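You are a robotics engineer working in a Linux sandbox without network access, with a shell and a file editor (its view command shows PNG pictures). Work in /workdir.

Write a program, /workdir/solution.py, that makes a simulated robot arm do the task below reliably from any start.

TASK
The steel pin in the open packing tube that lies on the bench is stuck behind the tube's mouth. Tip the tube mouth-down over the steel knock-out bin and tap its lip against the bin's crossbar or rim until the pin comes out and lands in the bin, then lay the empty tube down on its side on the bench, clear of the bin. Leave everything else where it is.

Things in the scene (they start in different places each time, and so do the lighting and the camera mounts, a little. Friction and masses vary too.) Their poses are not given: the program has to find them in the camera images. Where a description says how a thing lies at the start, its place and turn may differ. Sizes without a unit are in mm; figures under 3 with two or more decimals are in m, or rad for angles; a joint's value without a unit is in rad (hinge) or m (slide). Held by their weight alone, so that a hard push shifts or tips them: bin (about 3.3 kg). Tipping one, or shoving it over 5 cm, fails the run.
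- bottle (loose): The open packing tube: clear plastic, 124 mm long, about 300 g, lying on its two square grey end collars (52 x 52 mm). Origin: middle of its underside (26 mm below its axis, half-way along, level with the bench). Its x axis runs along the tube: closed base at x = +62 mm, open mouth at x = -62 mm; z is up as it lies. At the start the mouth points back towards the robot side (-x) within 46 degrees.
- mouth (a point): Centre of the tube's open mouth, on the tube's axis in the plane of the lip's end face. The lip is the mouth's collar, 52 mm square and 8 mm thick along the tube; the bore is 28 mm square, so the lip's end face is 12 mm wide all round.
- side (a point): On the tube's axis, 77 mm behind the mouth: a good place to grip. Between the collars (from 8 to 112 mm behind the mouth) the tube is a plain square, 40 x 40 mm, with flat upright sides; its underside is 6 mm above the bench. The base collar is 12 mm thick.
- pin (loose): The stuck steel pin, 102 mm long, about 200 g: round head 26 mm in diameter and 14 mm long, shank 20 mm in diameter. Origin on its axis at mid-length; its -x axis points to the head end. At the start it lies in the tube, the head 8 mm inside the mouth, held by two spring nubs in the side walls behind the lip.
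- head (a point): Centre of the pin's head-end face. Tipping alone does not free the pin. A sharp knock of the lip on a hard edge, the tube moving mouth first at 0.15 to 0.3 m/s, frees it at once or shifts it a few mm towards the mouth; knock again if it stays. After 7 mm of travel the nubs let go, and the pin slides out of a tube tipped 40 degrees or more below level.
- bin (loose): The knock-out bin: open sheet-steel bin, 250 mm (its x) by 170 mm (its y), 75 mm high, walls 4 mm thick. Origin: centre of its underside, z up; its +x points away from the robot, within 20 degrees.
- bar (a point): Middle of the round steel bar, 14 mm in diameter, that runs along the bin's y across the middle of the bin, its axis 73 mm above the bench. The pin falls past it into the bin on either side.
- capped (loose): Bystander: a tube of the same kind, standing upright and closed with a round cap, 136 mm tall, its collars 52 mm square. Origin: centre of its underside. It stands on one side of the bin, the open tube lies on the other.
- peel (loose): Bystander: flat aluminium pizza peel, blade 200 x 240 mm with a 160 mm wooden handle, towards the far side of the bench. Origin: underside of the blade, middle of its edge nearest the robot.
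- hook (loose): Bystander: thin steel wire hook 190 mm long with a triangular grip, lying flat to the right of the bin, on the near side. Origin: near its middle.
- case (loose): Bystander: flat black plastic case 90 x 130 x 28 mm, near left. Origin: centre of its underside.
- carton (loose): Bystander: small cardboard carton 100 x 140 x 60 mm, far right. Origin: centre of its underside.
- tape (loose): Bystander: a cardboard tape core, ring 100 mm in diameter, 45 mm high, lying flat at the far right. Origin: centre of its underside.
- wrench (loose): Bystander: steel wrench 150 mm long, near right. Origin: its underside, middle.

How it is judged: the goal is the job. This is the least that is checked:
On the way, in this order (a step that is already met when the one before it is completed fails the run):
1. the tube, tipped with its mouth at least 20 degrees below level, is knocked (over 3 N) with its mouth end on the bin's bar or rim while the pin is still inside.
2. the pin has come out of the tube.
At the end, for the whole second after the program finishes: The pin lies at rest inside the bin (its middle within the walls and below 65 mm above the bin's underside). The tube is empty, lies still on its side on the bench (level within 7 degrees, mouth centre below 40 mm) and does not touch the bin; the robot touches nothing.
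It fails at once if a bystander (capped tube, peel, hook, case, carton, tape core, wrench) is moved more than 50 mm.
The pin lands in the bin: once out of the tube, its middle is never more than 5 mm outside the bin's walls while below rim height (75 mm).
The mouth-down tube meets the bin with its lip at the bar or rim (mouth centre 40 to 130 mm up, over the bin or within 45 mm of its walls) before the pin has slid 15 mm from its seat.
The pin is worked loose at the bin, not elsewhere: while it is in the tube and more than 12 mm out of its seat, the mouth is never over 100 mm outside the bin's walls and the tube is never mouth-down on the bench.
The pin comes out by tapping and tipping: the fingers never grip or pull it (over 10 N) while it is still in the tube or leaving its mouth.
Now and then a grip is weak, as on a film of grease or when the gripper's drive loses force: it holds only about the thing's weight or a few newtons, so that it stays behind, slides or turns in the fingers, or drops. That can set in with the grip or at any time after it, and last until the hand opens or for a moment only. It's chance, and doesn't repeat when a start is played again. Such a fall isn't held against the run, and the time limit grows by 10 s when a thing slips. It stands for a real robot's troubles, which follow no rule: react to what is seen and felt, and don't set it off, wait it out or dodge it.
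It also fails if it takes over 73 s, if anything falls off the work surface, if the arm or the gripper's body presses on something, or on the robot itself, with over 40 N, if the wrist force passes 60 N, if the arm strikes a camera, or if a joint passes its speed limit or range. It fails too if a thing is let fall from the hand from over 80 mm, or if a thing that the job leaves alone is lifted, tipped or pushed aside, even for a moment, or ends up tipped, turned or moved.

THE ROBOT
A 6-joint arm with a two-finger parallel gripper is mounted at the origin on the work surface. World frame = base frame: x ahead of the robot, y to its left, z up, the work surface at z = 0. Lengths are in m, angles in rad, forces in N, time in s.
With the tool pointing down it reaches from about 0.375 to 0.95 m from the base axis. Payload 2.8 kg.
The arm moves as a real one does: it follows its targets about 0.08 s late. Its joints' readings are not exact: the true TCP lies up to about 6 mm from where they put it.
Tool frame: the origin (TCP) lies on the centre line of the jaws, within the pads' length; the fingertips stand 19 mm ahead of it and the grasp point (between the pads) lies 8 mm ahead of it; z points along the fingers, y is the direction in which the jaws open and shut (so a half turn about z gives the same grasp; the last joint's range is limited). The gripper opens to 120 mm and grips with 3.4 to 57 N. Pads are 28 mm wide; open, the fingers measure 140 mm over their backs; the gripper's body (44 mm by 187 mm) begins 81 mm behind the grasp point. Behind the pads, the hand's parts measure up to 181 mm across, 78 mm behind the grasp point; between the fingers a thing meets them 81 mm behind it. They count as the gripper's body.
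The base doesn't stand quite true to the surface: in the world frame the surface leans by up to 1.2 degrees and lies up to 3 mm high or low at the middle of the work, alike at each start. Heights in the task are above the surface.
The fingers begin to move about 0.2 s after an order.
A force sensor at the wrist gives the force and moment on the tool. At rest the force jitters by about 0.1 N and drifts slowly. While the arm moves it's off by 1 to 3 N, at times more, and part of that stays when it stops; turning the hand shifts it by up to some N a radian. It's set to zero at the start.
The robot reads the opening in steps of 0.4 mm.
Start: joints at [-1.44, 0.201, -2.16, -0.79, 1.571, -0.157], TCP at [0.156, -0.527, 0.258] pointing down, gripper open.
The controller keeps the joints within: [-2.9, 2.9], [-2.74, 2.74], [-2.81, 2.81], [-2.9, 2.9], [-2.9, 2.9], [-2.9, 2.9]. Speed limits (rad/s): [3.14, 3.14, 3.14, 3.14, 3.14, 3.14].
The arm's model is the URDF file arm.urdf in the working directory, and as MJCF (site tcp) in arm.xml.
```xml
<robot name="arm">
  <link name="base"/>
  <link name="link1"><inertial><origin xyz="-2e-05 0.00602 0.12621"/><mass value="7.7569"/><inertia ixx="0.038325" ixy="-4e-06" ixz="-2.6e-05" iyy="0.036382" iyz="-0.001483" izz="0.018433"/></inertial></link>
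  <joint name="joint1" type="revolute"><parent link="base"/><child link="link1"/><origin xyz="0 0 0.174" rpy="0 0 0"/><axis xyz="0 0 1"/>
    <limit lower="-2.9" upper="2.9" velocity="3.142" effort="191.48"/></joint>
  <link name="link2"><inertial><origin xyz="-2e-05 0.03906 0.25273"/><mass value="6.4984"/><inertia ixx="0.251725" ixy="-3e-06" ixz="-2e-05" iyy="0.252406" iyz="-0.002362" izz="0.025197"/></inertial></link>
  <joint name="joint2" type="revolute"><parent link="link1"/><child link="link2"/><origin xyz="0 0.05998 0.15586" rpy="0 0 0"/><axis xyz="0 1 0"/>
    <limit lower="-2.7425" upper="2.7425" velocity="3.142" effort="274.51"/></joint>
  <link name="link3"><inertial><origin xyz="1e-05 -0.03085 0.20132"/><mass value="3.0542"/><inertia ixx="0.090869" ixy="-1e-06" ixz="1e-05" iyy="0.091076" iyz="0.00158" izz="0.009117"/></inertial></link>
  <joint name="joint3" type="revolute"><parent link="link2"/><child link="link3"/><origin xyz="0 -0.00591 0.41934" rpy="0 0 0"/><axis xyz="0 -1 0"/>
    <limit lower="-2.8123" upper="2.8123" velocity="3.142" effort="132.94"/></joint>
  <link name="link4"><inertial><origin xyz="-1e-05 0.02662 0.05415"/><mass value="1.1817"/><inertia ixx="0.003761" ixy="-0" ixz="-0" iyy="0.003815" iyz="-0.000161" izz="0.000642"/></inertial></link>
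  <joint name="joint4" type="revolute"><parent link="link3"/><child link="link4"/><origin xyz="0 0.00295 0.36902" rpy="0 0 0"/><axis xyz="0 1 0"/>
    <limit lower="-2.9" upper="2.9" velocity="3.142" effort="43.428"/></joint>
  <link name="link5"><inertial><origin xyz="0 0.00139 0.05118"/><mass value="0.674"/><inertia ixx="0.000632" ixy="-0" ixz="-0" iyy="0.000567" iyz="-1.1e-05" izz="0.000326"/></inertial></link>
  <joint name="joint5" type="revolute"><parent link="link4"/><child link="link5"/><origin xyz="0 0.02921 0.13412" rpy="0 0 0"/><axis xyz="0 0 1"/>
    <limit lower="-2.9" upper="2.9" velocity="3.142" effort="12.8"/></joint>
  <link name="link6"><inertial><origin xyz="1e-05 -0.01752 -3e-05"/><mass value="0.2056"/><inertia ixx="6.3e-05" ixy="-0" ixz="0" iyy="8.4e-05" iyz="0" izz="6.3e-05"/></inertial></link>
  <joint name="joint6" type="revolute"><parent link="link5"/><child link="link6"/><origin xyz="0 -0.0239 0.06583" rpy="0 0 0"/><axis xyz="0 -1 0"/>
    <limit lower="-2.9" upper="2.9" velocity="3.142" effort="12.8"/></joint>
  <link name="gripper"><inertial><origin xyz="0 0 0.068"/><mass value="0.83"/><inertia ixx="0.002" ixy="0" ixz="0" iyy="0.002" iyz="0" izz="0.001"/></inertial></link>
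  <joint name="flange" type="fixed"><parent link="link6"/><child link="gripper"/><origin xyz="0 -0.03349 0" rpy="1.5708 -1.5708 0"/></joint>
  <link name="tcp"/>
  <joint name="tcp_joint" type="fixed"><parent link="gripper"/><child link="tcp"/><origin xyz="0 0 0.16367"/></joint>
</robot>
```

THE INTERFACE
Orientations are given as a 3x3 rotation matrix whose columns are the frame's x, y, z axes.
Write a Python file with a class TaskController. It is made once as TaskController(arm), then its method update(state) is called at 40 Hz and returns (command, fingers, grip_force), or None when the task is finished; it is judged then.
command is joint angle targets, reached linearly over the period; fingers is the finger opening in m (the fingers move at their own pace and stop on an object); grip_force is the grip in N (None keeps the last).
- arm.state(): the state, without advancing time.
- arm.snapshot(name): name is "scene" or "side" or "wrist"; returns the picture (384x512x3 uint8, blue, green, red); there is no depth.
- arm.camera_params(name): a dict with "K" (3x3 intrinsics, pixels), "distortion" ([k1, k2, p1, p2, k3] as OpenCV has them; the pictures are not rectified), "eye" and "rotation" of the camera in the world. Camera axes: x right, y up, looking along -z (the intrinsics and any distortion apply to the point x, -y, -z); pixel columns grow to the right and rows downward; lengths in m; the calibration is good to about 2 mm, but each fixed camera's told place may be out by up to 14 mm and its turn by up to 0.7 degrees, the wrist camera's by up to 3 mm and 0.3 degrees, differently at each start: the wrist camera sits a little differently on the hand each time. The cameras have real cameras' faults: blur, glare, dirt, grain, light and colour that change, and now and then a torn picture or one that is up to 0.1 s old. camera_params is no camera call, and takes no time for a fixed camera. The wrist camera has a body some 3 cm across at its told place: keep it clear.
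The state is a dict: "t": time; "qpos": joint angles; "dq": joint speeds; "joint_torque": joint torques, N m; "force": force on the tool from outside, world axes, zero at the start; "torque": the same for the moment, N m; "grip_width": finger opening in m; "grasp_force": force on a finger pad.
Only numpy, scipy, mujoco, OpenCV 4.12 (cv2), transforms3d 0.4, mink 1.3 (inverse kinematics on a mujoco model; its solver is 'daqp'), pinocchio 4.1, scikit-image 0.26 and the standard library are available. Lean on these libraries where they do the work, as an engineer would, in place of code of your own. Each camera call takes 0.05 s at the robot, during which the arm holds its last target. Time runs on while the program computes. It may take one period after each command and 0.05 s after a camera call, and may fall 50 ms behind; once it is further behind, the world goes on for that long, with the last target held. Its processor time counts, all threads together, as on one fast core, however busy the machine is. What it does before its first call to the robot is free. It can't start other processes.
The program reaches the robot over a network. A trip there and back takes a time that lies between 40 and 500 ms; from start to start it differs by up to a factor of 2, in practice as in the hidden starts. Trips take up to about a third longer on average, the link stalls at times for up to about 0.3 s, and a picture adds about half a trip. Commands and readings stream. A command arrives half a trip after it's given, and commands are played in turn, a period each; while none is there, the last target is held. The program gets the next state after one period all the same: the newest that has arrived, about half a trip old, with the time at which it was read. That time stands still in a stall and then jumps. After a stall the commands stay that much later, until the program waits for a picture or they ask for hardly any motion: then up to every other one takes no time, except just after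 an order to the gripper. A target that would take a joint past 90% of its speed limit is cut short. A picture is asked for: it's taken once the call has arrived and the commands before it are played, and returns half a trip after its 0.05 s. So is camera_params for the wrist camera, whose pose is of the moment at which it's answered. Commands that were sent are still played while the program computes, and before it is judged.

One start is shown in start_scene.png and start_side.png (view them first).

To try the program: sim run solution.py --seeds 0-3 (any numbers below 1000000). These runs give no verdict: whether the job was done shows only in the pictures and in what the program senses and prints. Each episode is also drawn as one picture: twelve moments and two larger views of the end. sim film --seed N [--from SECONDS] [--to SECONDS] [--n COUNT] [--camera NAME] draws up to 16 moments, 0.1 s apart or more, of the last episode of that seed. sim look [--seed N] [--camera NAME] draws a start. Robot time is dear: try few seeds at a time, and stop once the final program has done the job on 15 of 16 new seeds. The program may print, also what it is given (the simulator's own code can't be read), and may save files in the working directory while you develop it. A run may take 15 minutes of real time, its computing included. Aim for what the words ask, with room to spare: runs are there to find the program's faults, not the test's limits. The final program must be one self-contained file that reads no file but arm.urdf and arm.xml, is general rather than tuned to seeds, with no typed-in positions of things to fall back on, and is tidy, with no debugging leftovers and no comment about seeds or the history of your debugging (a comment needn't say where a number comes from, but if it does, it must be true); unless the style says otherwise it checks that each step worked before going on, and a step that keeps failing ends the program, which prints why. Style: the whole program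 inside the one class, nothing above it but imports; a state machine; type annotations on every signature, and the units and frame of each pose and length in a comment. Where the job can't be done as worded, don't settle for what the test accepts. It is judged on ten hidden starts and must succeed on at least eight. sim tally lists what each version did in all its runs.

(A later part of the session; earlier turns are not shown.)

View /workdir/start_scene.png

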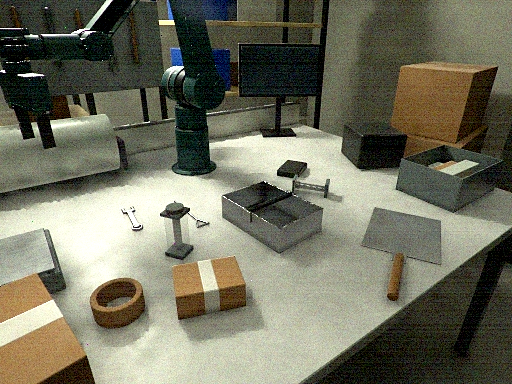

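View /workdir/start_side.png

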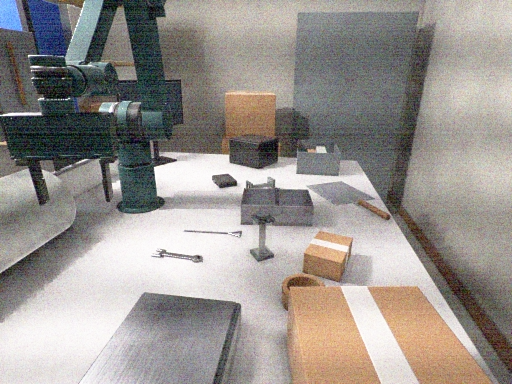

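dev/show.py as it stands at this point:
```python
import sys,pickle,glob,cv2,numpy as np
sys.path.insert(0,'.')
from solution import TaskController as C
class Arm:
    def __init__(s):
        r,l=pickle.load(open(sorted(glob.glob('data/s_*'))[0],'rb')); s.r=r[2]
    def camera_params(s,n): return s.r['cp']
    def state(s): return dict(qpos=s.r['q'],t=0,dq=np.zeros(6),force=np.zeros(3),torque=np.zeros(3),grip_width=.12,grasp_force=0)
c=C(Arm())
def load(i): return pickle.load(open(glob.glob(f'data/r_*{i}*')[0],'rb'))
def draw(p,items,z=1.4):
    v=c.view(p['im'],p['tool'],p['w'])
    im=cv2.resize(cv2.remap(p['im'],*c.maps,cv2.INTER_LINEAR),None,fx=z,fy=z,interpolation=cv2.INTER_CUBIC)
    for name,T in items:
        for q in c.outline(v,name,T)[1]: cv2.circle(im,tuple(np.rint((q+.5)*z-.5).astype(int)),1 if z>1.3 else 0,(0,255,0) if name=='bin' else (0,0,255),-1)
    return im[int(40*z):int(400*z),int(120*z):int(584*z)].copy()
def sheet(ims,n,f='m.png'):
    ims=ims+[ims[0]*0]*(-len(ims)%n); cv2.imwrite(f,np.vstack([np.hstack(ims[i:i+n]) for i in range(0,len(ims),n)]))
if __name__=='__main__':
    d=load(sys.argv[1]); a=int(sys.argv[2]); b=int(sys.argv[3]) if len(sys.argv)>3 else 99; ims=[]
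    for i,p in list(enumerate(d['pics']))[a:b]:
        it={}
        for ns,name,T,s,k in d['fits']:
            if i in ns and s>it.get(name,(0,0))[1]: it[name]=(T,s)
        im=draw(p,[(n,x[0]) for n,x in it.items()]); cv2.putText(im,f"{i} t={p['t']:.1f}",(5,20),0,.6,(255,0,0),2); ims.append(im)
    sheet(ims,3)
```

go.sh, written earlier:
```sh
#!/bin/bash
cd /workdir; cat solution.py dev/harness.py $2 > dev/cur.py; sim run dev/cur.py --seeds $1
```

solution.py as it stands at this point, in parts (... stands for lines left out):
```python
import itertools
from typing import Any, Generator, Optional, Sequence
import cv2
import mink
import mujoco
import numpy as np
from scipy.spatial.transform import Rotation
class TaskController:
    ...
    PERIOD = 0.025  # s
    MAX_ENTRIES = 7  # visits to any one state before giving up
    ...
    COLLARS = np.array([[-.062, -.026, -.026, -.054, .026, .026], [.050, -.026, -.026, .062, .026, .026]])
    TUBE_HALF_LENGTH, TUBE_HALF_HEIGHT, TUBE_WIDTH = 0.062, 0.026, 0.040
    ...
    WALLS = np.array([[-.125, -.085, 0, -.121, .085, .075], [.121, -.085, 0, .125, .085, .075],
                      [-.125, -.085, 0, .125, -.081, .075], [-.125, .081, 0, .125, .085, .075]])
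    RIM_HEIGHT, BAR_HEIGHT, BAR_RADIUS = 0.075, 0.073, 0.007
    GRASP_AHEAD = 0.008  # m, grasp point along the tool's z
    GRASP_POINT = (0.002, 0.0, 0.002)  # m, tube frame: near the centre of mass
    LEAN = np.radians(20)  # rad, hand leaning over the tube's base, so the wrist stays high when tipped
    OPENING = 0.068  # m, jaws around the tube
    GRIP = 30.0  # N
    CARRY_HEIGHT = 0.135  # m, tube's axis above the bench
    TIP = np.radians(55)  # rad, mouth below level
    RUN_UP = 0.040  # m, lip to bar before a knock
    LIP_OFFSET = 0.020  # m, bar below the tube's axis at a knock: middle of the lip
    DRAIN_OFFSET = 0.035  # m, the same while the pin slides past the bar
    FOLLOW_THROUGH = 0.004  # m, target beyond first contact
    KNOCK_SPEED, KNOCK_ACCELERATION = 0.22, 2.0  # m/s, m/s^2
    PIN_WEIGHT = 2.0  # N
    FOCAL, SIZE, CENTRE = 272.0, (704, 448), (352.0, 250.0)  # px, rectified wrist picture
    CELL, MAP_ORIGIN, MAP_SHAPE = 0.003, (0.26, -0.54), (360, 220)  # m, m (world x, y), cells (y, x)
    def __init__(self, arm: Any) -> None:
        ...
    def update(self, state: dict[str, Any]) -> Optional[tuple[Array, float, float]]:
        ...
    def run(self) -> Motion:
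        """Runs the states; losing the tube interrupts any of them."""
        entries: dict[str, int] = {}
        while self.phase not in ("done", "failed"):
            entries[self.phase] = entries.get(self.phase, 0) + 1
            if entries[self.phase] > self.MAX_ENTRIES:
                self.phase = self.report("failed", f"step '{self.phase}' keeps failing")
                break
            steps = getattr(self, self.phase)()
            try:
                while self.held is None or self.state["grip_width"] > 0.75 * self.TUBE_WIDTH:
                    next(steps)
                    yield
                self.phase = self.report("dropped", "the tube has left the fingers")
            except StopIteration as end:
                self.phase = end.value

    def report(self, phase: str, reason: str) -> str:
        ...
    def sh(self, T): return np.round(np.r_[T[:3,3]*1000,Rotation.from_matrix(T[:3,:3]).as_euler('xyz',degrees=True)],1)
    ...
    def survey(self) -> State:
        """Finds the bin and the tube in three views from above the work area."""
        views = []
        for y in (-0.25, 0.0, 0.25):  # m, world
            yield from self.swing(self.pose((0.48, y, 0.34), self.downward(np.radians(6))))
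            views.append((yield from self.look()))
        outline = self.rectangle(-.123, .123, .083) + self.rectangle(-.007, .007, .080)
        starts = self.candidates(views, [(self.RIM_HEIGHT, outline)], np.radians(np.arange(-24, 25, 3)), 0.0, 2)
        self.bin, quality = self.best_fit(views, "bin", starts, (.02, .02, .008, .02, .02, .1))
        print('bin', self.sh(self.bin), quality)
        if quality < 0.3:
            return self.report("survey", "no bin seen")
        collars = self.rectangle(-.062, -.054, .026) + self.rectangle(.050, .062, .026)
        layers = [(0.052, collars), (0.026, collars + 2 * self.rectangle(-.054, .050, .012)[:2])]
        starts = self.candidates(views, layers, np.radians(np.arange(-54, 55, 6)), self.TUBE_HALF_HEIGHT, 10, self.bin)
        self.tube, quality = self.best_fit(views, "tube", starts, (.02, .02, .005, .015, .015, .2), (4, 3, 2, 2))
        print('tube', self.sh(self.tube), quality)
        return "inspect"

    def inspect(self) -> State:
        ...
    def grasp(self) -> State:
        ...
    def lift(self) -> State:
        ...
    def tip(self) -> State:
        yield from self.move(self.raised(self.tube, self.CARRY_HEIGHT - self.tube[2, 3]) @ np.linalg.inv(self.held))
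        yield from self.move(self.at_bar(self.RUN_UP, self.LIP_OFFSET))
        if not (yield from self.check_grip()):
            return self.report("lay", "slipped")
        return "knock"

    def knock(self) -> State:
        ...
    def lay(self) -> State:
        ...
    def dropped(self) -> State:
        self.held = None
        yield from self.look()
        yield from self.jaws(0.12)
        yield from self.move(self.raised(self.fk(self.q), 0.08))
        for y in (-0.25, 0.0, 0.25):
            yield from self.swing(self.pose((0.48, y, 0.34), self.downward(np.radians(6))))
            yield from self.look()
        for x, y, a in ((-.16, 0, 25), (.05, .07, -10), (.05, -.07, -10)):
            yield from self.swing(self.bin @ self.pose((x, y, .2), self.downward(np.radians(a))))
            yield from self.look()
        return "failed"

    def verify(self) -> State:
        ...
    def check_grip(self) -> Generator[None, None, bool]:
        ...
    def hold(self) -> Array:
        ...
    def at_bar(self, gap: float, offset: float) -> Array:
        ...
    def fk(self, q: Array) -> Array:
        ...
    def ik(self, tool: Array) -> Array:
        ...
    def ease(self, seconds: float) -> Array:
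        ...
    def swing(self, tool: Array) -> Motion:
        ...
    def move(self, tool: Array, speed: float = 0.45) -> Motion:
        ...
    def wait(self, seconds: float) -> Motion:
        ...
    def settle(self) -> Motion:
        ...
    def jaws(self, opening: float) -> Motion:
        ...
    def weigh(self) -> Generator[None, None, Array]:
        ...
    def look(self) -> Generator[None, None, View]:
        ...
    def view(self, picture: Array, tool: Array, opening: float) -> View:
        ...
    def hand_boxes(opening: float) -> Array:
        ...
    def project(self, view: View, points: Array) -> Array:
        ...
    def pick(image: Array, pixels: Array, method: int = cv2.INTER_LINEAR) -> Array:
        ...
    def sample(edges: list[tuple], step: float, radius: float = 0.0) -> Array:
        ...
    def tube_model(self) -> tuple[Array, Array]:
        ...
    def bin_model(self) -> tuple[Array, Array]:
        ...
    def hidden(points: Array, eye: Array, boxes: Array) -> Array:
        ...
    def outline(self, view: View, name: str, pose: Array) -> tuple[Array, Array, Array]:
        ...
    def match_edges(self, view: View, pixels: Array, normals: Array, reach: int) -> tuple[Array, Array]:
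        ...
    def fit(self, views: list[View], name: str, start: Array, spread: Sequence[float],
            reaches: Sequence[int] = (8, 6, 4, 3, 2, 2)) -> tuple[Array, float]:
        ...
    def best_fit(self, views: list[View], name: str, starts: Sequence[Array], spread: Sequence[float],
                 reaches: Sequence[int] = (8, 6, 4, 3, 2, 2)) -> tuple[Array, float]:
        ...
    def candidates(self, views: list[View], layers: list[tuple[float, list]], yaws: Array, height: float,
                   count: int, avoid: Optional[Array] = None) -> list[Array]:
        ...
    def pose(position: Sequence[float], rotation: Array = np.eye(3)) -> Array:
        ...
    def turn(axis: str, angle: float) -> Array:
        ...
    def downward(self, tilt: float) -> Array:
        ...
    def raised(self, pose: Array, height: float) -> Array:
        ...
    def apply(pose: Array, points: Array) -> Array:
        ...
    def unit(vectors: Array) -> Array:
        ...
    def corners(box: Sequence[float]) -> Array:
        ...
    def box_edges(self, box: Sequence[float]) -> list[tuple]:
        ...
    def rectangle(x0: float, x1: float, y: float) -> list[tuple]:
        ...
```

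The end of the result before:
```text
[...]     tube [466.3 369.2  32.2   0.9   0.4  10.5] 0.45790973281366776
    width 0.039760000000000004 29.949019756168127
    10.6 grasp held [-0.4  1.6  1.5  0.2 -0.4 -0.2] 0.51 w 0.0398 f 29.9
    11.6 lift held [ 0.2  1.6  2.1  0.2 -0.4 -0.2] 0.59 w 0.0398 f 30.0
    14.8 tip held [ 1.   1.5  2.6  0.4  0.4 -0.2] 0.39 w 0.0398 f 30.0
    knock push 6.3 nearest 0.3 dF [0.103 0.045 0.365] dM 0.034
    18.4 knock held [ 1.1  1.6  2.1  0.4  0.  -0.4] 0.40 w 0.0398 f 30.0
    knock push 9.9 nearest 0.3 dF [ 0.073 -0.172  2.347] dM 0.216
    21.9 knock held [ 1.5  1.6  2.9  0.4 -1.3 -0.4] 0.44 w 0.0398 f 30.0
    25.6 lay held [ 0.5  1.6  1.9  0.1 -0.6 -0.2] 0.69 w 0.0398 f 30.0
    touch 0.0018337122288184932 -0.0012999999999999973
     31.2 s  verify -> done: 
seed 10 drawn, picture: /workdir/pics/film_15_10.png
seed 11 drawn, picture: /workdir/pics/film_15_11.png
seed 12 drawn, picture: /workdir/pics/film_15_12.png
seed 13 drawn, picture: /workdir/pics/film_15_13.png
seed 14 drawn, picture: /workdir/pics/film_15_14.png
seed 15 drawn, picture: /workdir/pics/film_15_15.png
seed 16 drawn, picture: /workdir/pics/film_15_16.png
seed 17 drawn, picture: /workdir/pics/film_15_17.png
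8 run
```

```bash
cd /workdir; cat > dev/ends.py <<'E'
import sys; sys.path.insert(0,'dev')
from show import *
ims=[]
for f in sorted(glob.glob('data/r_*'))[int(sys.argv[1]):int(sys.argv[2])]:
    d=pickle.load(open(f,'rb')); print(f, np.round(sorted([x[3] for x in d['fits'] if x[0]==[0,1,2] and x[1]=='tube'])[::-1],2))
    ims+=[draw(d['pics'][i],[],1.)[40:,60:400].copy() for i in eval(sys.argv[3])]
sheet(ims,6)
E
python dev/ends.py 2 10 "(4,-2,-1)"
```

View /workdir/m.png

```text
data/r_1799214208.3_1.2160.pkl [0.35 0.23 0.21 0.18 0.15 0.15 0.15 0.14 0.13 0.13]
data/r_1799214208.3_1.2180.pkl [0.31 0.23 0.22 0.2  0.19 0.17 0.16 0.16 0.15 0.12]
data/r_1799214208.4_1.2062.pkl [0.38 0.25 0.19 0.17 0.17 0.15 0.13 0.13 0.12 0.1 ]
data/r_1799214208.4_1.2333.pkl [0.36 0.2  0.16 0.16 0.15 0.14 0.14 0.13 0.13 0.11]
data/r_1799214232.8_1.2293.pkl [0.39 0.26 0.23 0.22 0.18 0.16 0.15 0.14 0.14 0.13]
data/r_1799214234.2_1.2120.pkl [0.38 0.2  0.2  0.16 0.16 0.13 0.12 0.12 0.11 0.1 ]
data/r_1799214235.0_1.2394.pkl [0.39 0.24 0.21 0.16 0.14 0.13 0.13 0.12 0.11 0.1 ]
data/r_1799214237.5_1.2299.pkl [0.31 0.27 0.26 0.22 0.21 0.2  0.17 0.17 0.15 0.15]
```

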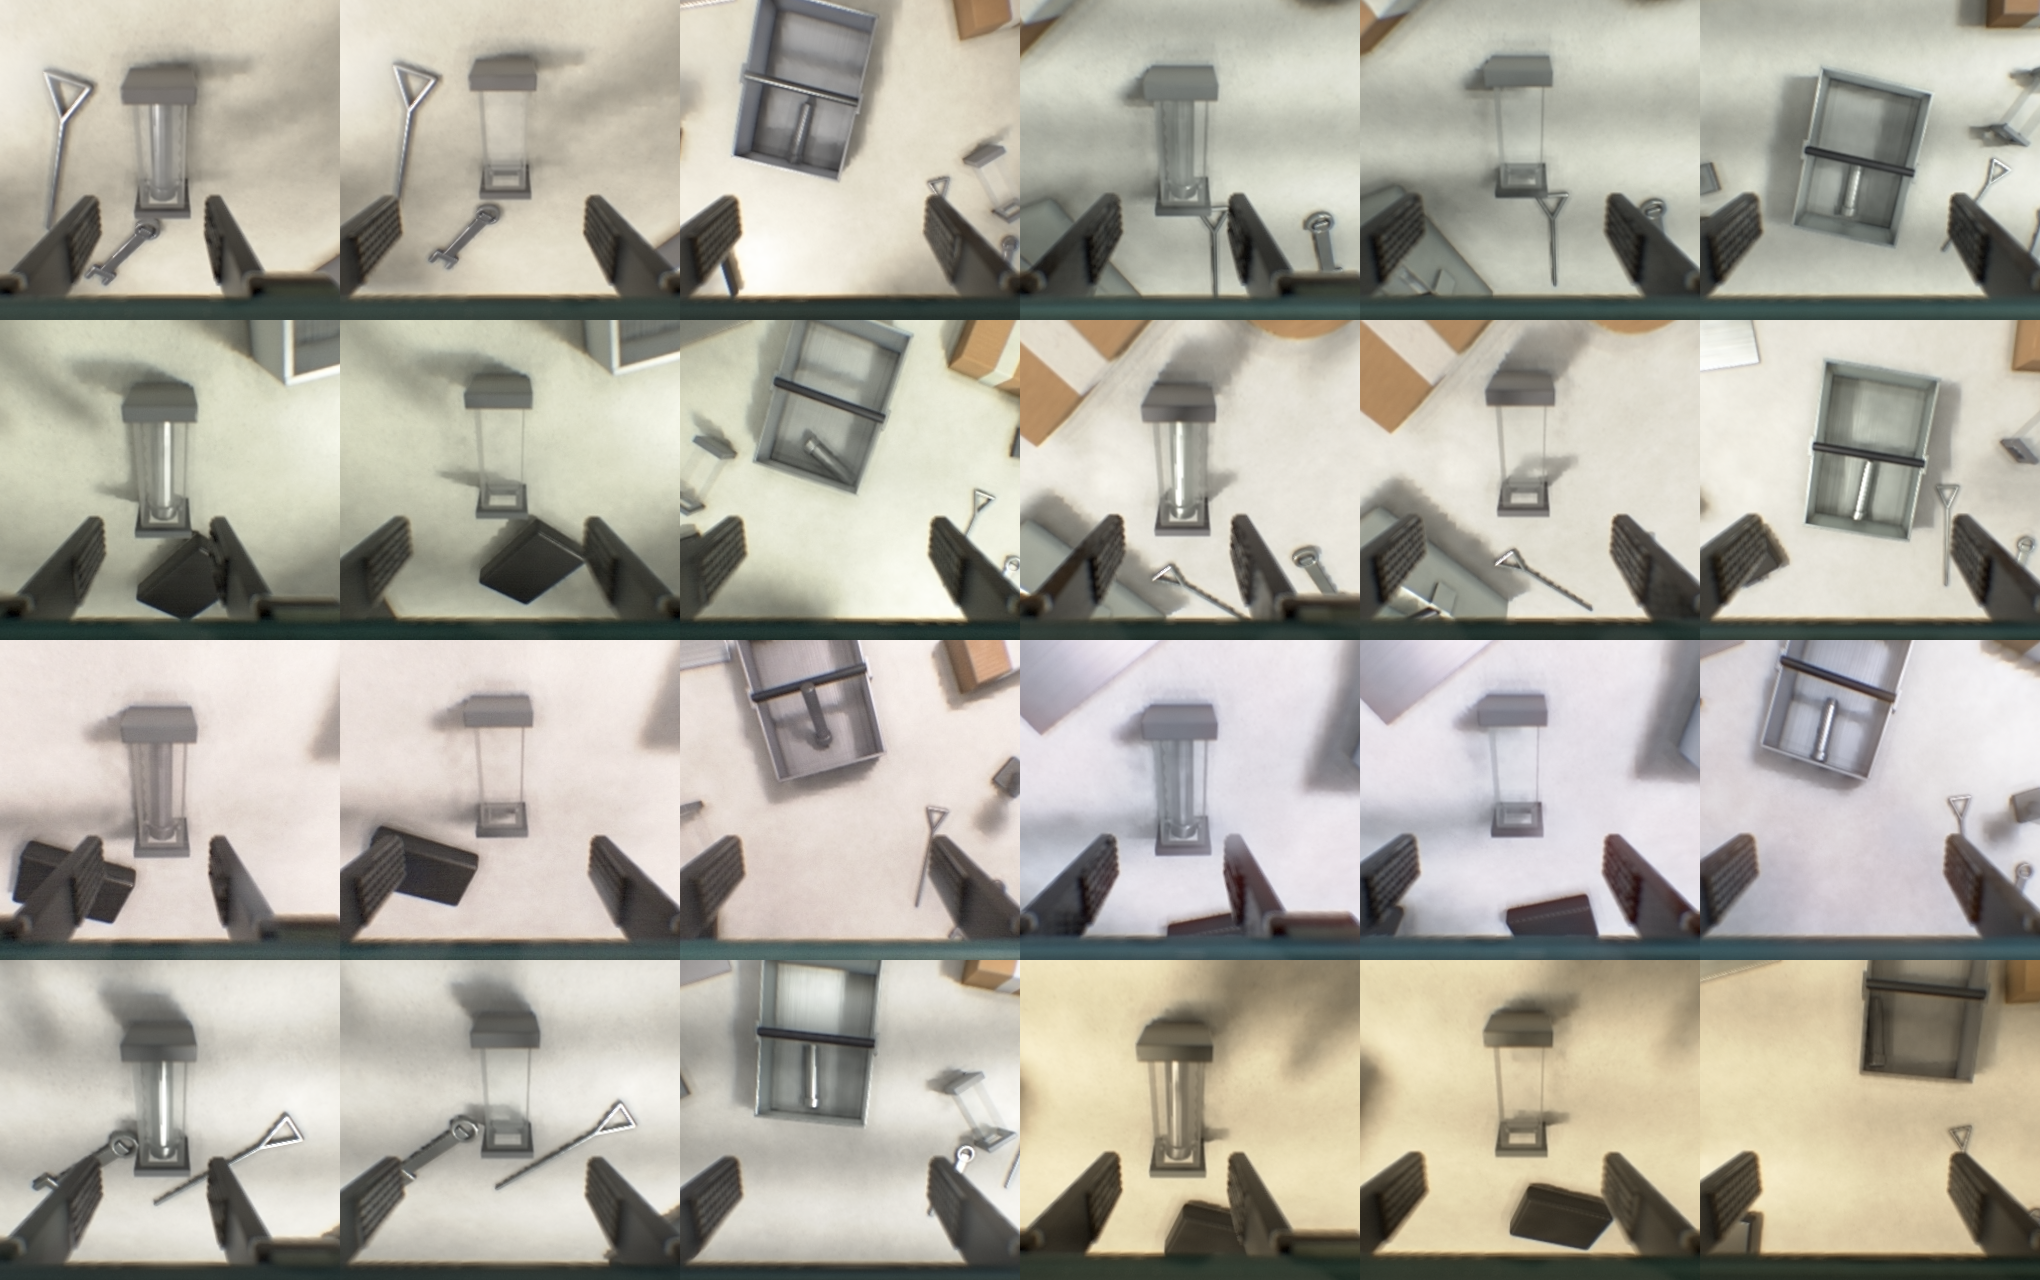

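```bash
cd /workdir; mkdir -p dev/q; cat > dev/fault.py <<'E'

import os as _os, glob as _glob
_H = TaskController
class TaskController(_H):
    """Test only: loosens the fingers at a chosen moment. Scenario file name: n_phase_delay_kind_duration."""
    def __init__(s, arm):
        s._f=None
        for f in sorted(_glob.glob('dev/q/*')):
            try: _os.remove(f)
            except OSError: continue
            s._f=_os.path.basename(f).split('_')[1:]; break
        super().__init__(arm); print('FAULT',s._f); s._k=0; s._over=False
    def update(s,st):
        r=super().update(st)
        if r is None or not s._f or s._over: return r
        ph,delay,kind,dur=s._f
        if s._k or s.phase==ph: s._k+=1
        t=s._k*.025-float(delay)
        if s._k and t>0:
            if t>float(dur) or s.fingers>.03: s._over=True; return r
            return (r[0],r[1],3.4) if kind=='weak' else (r[0],.043,r[2])
        return r
E
python - <<'E'
s=open('solution.py').read()
a=s.index("        for y in (-0.25, 0.0, 0.25):\n"); b=s.index('        return "failed"')
s=s[:a]+'''        for dx, dy in ((-.10, 0), (.04, -.10), (.04, .10)):
            yield from self.swing(self.pose((self.tube[0, 3] + dx - .05, self.tube[1, 3] + dy, .22), self.downward(np.radians(12) - dx / .35)))
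            yield from self.look()
        print('last', self.sh(self.tube))
'''+s[b:]
s=s.replace("                    next(steps)\n","                    if self.held is not None and self.state['grip_width'] > .038: self.tube = self.fk(self.state['qpos']) @ self.held\n                    next(steps)\n")
s=s.replace("self.CARRY_HEIGHT - self.tube[2, 3]","self.CARRY_HEIGHT - self.tube[2, 3]")
open('solution.py','w').write(s)
E
cd dev/q; touch 1_tip_1.2_open_0.5 2_tip_1.7_open_0.5 3_knock_0.0_open_0.5 4_knock_1.2_open_0.5 5_lay_0.2_open_0.5 6_lay_1.0_open_0.5 7_lift_0_weak_99 8_tip_1.5_weak_99; cd ../..; dev/go.sh 20-27 dev/fault.py
```

```text
seed 20: ran (26.07 s, 0.98 s of it while the program computed)
  peaks (forces smoothed over 0.04 s; joint_speed as a share of its limit): {'wrist_N': 8.48, 'joint_speed': 0.61}
  printed:
    id 1799214369.9_1.2233
    FAULT ['knock', '0.0', 'open', '0.5']
    bin [641.1 -17.6   1.7  -0.5   0.6   1.1] 0.43852107408372887
    tube [295.2 232.4  26.6   0.2   0.3  12.4] 0.3083659412684378
    tube [290.  232.   33.3  -0.2   0.3  11.4] 0.24869744207028113
      8.6 s  inspect -> survey: no tube here
    bin [641.5 -17.7   1.6  -0.6   0.5   1.1] 0.43348391450964596
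    tube [421.7 365.3  31.   -0.2  -0.1  44.8] 0.4373288291708041
    tube [421.3 362.5  33.1   0.8  -0.4  44.7] 0.4325976829040332
    width 0.039760000000000004 29.98815660830587
    19.3 grasp held [ 0.1  1.   0.9  0.1 -0.1 -0.2] 0.54 w 0.0398 f 30.0
    20.3 lift held [ 0.4  1.   1.3  0.2 -0.2 -0.1] 0.53 w 0.0398 f 30.0
    23.4 tip held [ 1.3  1.   2.   0.3 -0.7 -0.2] 0.46 w 0.0398 f 30.0
     24.5 s  knock -> dropped: the tube has left the fingers
     24.5 s  dropped -> dropped: the tube has left the fingers
     24.5 s  dropped -> dropped: the tube has left the fingers
     24.5 s  dropped -> dropped: the tube has left the fingers
     24.5 s  dropped -> dropped: the tube has left the fingers
     24.5 s  dropped -> dropped: the tube has left the fingers
     24.5 s  dropped -> dropped: the tube has left the fingers
     24.5 s  dropped -> dropped: the tube has left the fingers
     24.5 s  dropped -> failed: step 'dropped' keeps failing
seed 21: ran (16.38 s, 0.53 s of it while the program computed)
  peaks (forces smoothed over 0.04 s; joint_speed as a share of its limit): {'wrist_N': 11.83, 'joint_speed': 0.57}
  printed:
    id 1799214369.9_1.2118
    FAULT ['tip', '1.7', 'open', '0.5']
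    bin [609.  -22.2  -1.6   0.6   0.1 -16.1] 0.49818052960324183
    tube [550.8 246.5  27.5  -0.1   0.3 -35. ] 0.3853347327310962
    tube [549.4 245.9  29.9   0.2   0.3 -35.3] 0.4493920732112754
    width 0.039760000000000004 29.897292321547866
    11.0 grasp held [ 0.3  0.8  2.   0.1  0.  -0.1] 0.46 w 0.0398 f 29.9
    12.2 lift held [ 0.6  0.8  2.3  0.1 -0.  -0.1] 0.44 w 0.0398 f 29.9
    15.0 tip held [ 2.4 -0.8  3.3 -0.2 -1.3  0.8] 0.18 w 0.0011 f 0.0
     15.0 s  tip -> lay: slipped
     15.0 s  lay -> dropped: the tube has left the fingers
     15.0 s  dropped -> dropped: the tube has left the fingers
     15.0 s  dropped -> dropped: the tube has left the fingers
     15.0 s  dropped -> dropped: the tube has left the fingers
     15.0 s  dropped -> dropped: the tube has left the fingers
     15.0 s  dropped -> dropped: the tube has left the fingers
     15.0 s  dropped -> dropped: the tube has left the fingers
     15.0 s  dropped -> dropped: the tube has left the fingers
     15.0 s  dropped -> failed: step 'dropped' keeps failing
seed 22: ran (17.25 s, 0.5 s of it while the program computed)
  peaks (forces smoothed over 0.04 s; joint_speed as a share of its limit): {'wrist_N': 9.21, 'joint_speed': 0.63}
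  printed:
    id 1799214369.9_1.2211
    FAULT ['tip', '1.2', 'open', '0.5']
    bin [652.3 -44.4  -3.    0.9  -0.2   6.6] 0.4796407247820746
    tube [533.7 413.8  30.2  -0.2  -0.2  30.7] 0.4352534257912487
    tube [532.3 412.   32.    0.8  -0.6  31.2] 0.5055110254234885
    width 0.039760000000000004 29.972685429384
    12.0 grasp held [-0.9  0.7  0.4  0.2 -0.1 -0. ] 0.49 w 0.0398 f 30.0
    13.4 lift held [-0.6  0.7  0.8  0.2 -0.2 -0.1] 0.48 w 0.0398 f 30.0
     15.7 s  tip -> dropped: the tube has left the fingers
     15.7 s  dropped -> dropped: the tube has left the fingers
     15.7 s  dropped -> dropped: the tube has left the fingers
     15.7 s  dropped -> dropped: the tube has left the fingers
     15.7 s  dropped -> dropped: the tube has left the fingers
     15.7 s  dropped -> dropped: the tube has left the fingers
     15.7 s  dropped -> dropped: the tube has left the fingers
     15.7 s  dropped -> dropped: the tube has left the fingers
     15.7 s  dropped -> failed: step 'dropped' keeps failing
seed 23: ran (19.7 s, 0.54 s of it while the program computed)
  peaks (forces smoothed over 0.04 s; joint_speed as a share of its limit): {'wrist_N': 9.25, 'joint_speed': 0.6}
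  printed:
    id 1799214370.0_1.2145
    FAULT ['knock', '1.2', 'open', '0.5']
    bin [550.  145.7   0.6   0.5   0.1 -15.3] 0.5035073858326902
    tube [ 436.5 -332.8   22.7    0.4    0.1  -25. ] 0.36768189186765876
    tube [ 437.7 -331.1   26.     0.5    0.1  -25.7] 0.38153697065780456
    width 0.039760000000000004 30.00241717323661
    11.4 grasp held [ 0.8  0.8  0.6 -0.  -0.3 -0.2] 0.43 w 0.0398 f 30.0
    12.6 lift held [ 0.9  0.8  1.2 -0.1  0.1 -0.2] 0.43 w 0.0398 f 30.0
    15.9 tip held [ 1.1  1.   1.6 -0.2 -0.2 -0.2] 0.49 w 0.0398 f 30.0
     18.1 s  knock -> dropped: the tube has left the fingers
     18.1 s  dropped -> dropped: the tube has left the fingers
     18.1 s  dropped -> dropped: the tube has left the fingers
     18.1 s  dropped -> dropped: the tube has left the fingers
     18.1 s  dropped -> dropped: the tube has left the fingers
     18.1 s  dropped -> dropped: the tube has left the fingers
     18.1 s  dropped -> dropped: the tube has left the fingers
     18.1 s  dropped -> dropped: the tube has left the fingers
     18.1 s  dropped -> failed: step 'dropped' keeps failing
seed 24: ran (24.56 s, 0.53 s of it while the program computed)
  peaks (forces smoothed over 0.04 s; joint_speed as a share of its limit): {'wrist_N': 14.89, 'joint_speed': 0.62}
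  printed:
    id 1799214385.5_1.2263
    FAULT ['lay', '0.2', 'open', '0.5']
    bin [599.6  73.4  -3.3   1.1  -0.2   0.7] 0.39209113461649225
    tube [ 500.8 -385.3   19.1    0.    -0.   -36.9] 0.32620595457641166
    tube [ 499.9 -387.1   21.     0.1    0.   -37.7] 0.3664283106256523
    width 0.039760000000000004 29.98393775895238
    11.1 grasp held [-0.1  3.4  1.   0.2  0.1 -0.1] 0.50 w 0.0398 f 30.0
    12.2 lift held [0.  3.3 1.4 0.3 0.5 0. ] 0.53 w 0.0398 f 30.0
    15.3 tip held [ 0.4  3.3  1.8  0.4 -0.6 -0.1] 0.50 w 0.0398 f 30.0
    knock push 7.0 nearest 3.0 dF [ 0.058  0.257 -0.112] dM 0.006
    18.8 knock held [ 0.7  3.2  1.9  0.4 -0.8 -0.1] 0.50 w 0.0398 f 30.0
    knock push 19.6 nearest 2.6 dF [-0.089 -0.097  1.82 ] dM 0.199
    22.0 knock held [ 0.9  3.3  2.1  0.4 -0.7 -0.1] 0.53 w 0.0398 f 30.0
     23.1 s  lay -> dropped: the tube has left the fingers
     23.1 s  dropped -> dropped: the tube has left the fingers
     23.1 s  dropped -> dropped: the tube has left the fingers
     23.1 s  dropped -> dropped: the tube has left the fingers
     23.1 s  dropped -> dropped: the tube has left the fingers
     23.1 s  dropped -> dropped: the tube has left the fingers
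     23.1 s  dropped -> dropped: the tube has left the fingers
     23.1 s  dropped -> dropped: the tube has left the fingers
     23.1 s  dropped -> failed: step 'dropped' keeps failing
seed 25: ran (24.82 s, 0.53 s of it while the program computed)
  peaks (forces smoothed over 0.04 s; joint_speed as a share of its limit): {'wrist_N': 8.53, 'joint_speed': 0.66}
  printed:
    id 1799214386.1_1.2172
    FAULT ['lay', '1.0', 'open', '0.5']
    bin [462.  -25.2   0.6  -0.1  -0.3  -4.8] 0.48643047048612614
    tube [ 367.6 -315.2   23.1    0.1    0.1   23.1] 0.2605947066800488
    tube [ 364.6 -326.9   25.7    0.5   -0.2   26.6] 0.43780190653480267
    width 0.039760000000000004 29.998368909582496
    13.0 grasp held [-0.3  2.9  1.   0.2 -0.2  0.2] 0.41 w 0.0398 f 30.0
    14.2 lift held [ 0.1  2.9  1.4  0.3 -0.4  0.2] 0.46 w 0.0398 f 30.0
    17.3 tip held [ 0.5  2.9  1.6  0.3 -0.7  0.1] 0.57 w 0.0398 f 30.0
    knock push 10.6 nearest 0.8 dF [ 0.017 -0.042  2.028] dM 0.252
    21.2 knock held [-2.2  2.9  0.9  0.2  0.1  0.1] 0.58 w 0.0398 f 30.0
     23.3 s  lay -> dropped: the tube has left the fingers
     23.3 s  dropped -> dropped: the tube has left the fingers
     23.3 s  dropped -> dropped: the tube has left the fingers
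     23.3 s  dropped -> dropped: the tube has left the fingers
     23.3 s  dropped -> dropped: the tube has left the fingers
     23.3 s  dropped -> dropped: the tube has left the fingers
     23.3 s  dropped -> dropped: the tube has left the fingers
     23.3 s  dropped -> dropped: the tube has left the fingers
     23.3 s  dropped -> failed: step 'dropped' keeps failing
seed 26: ran (33.35 s, 0.5 s of it while the program computed)
  peaks (forces smoothed over 0.04 s; joint_speed as a share of its limit): {'wrist_N': 12.84, 'joint_speed': 0.53}
  printed:
    id 1799214388.5_1.2232
    FAULT ['lift', '0', 'weak', '99']
    bin [598.3 -40.    1.8   0.5   0.7   8.6] 0.3801880875417865
    tube [591.4 268.3  25.5   0.3   0.1 -29.7] 0.3245764237794632
    tube [590.3 267.7  30.6   0.9   0.8 -30.5] 0.39336245853157115
    width 0.039760000000000004 29.986543133854866
    10.7 grasp held [ 0.2  1.6  1.9  0.2  0.1 -0.1] 0.45 w 0.0398 f 30.0
    11.9 lift held [ 0.6  1.6  2.5  0.2 -0.1 -0.2] 0.49 w 0.0401 f 3.4
    14.9 tip held [ 1.8  1.6  3.4  0.2 -1.  -0.4] 0.45 w 0.0401 f 3.4
    knock push 5.9 nearest -0.8 dF [ 0.071  0.096 -0.235] dM 0.001
    18.7 knock held [ 2.1  1.7  3.4  0.1 -1.3 -0.5] 0.44 w 0.0401 f 3.4
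    knock push 5.6 nearest -2.3 dF [0.101 0.046 1.9  ] dM 0.193
    22.2 knock held [ 3.6  1.7  3.1  0.1 -3.3 -0.5] 0.46 w 0.0401 f 3.4
    25.8 lay held [ 2.3  1.6  2.   0.1 -2.5 -0.3] 0.53 w 0.0401 f 3.4
    touch 0.00168834220956314 -0.0018999999999999972
     32.0 s  verify -> done: 
seed 27: ran (30.67 s, 0.52 s of it while the program computed)
  peaks (forces smoothed over 0.04 s; joint_speed as a share of its limit): {'wrist_N': 15.0, 'joint_speed': 0.58}
  printed:
    id 1799214393.3_1.2343
    FAULT ['tip', '1.5', 'weak', '99']
    bin [613.5  73.5  -1.8   0.5  -0.2  -6.6] 0.4530589994077274
    tube [ 392.9 -372.5   20.4   -0.     0.1  -27.3] 0.39315926782425126
    tube [ 391.  -371.6   22.9    0.1   -0.   -27.3] 0.39456699741806656
    width 0.039760000000000004 29.995706202462316
    11.8 grasp held [-0.4 -0.8  1.3 -0.2 -0.5 -0.1] 0.42 w 0.0398 f 30.0
    12.9 lift held [-0.2 -0.8  1.7 -0.1 -0.4 -0.1] 0.46 w 0.0398 f 30.0
    16.3 tip held [ 0.7 -0.7  2.3 -0.1 -0.8  0. ] 0.48 w 0.0401 f 3.4
    knock push 6.4 nearest 1.1 dF [0.527 0.18  2.271] dM 0.360
    19.9 knock held [ 0.4 -0.8  1.5 -0.2 -1.5  0. ] 0.29 w 0.0401 f 3.4
     19.9 s  knock -> lay: slipped
    23.9 lay held [ 2.9 -1.1 -0.6 -0.2 -4.5  0.3] 0.17 w 0.0401 f 3.4
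    touch 0.0036580263507539207 0.0005000000000000022
     29.3 s  verify -> done: 
seed 20 drawn, picture: /workdir/pics/film_23_20.png
seed 21 drawn, picture: /workdir/pics/film_23_21.png
seed 22 drawn, picture: /workdir/pics/film_23_22.png
seed 23 drawn, picture: /workdir/pics/film_23_23.png
seed 24 drawn, picture: /workdir/pics/film_23_24.png
seed 25 drawn, picture: /workdir/pics/film_23_25.png
seed 26 drawn, picture: /workdir/pics/film_23_26.png
seed 27 drawn, picture: /workdir/pics/film_23_27.png
8 run
```

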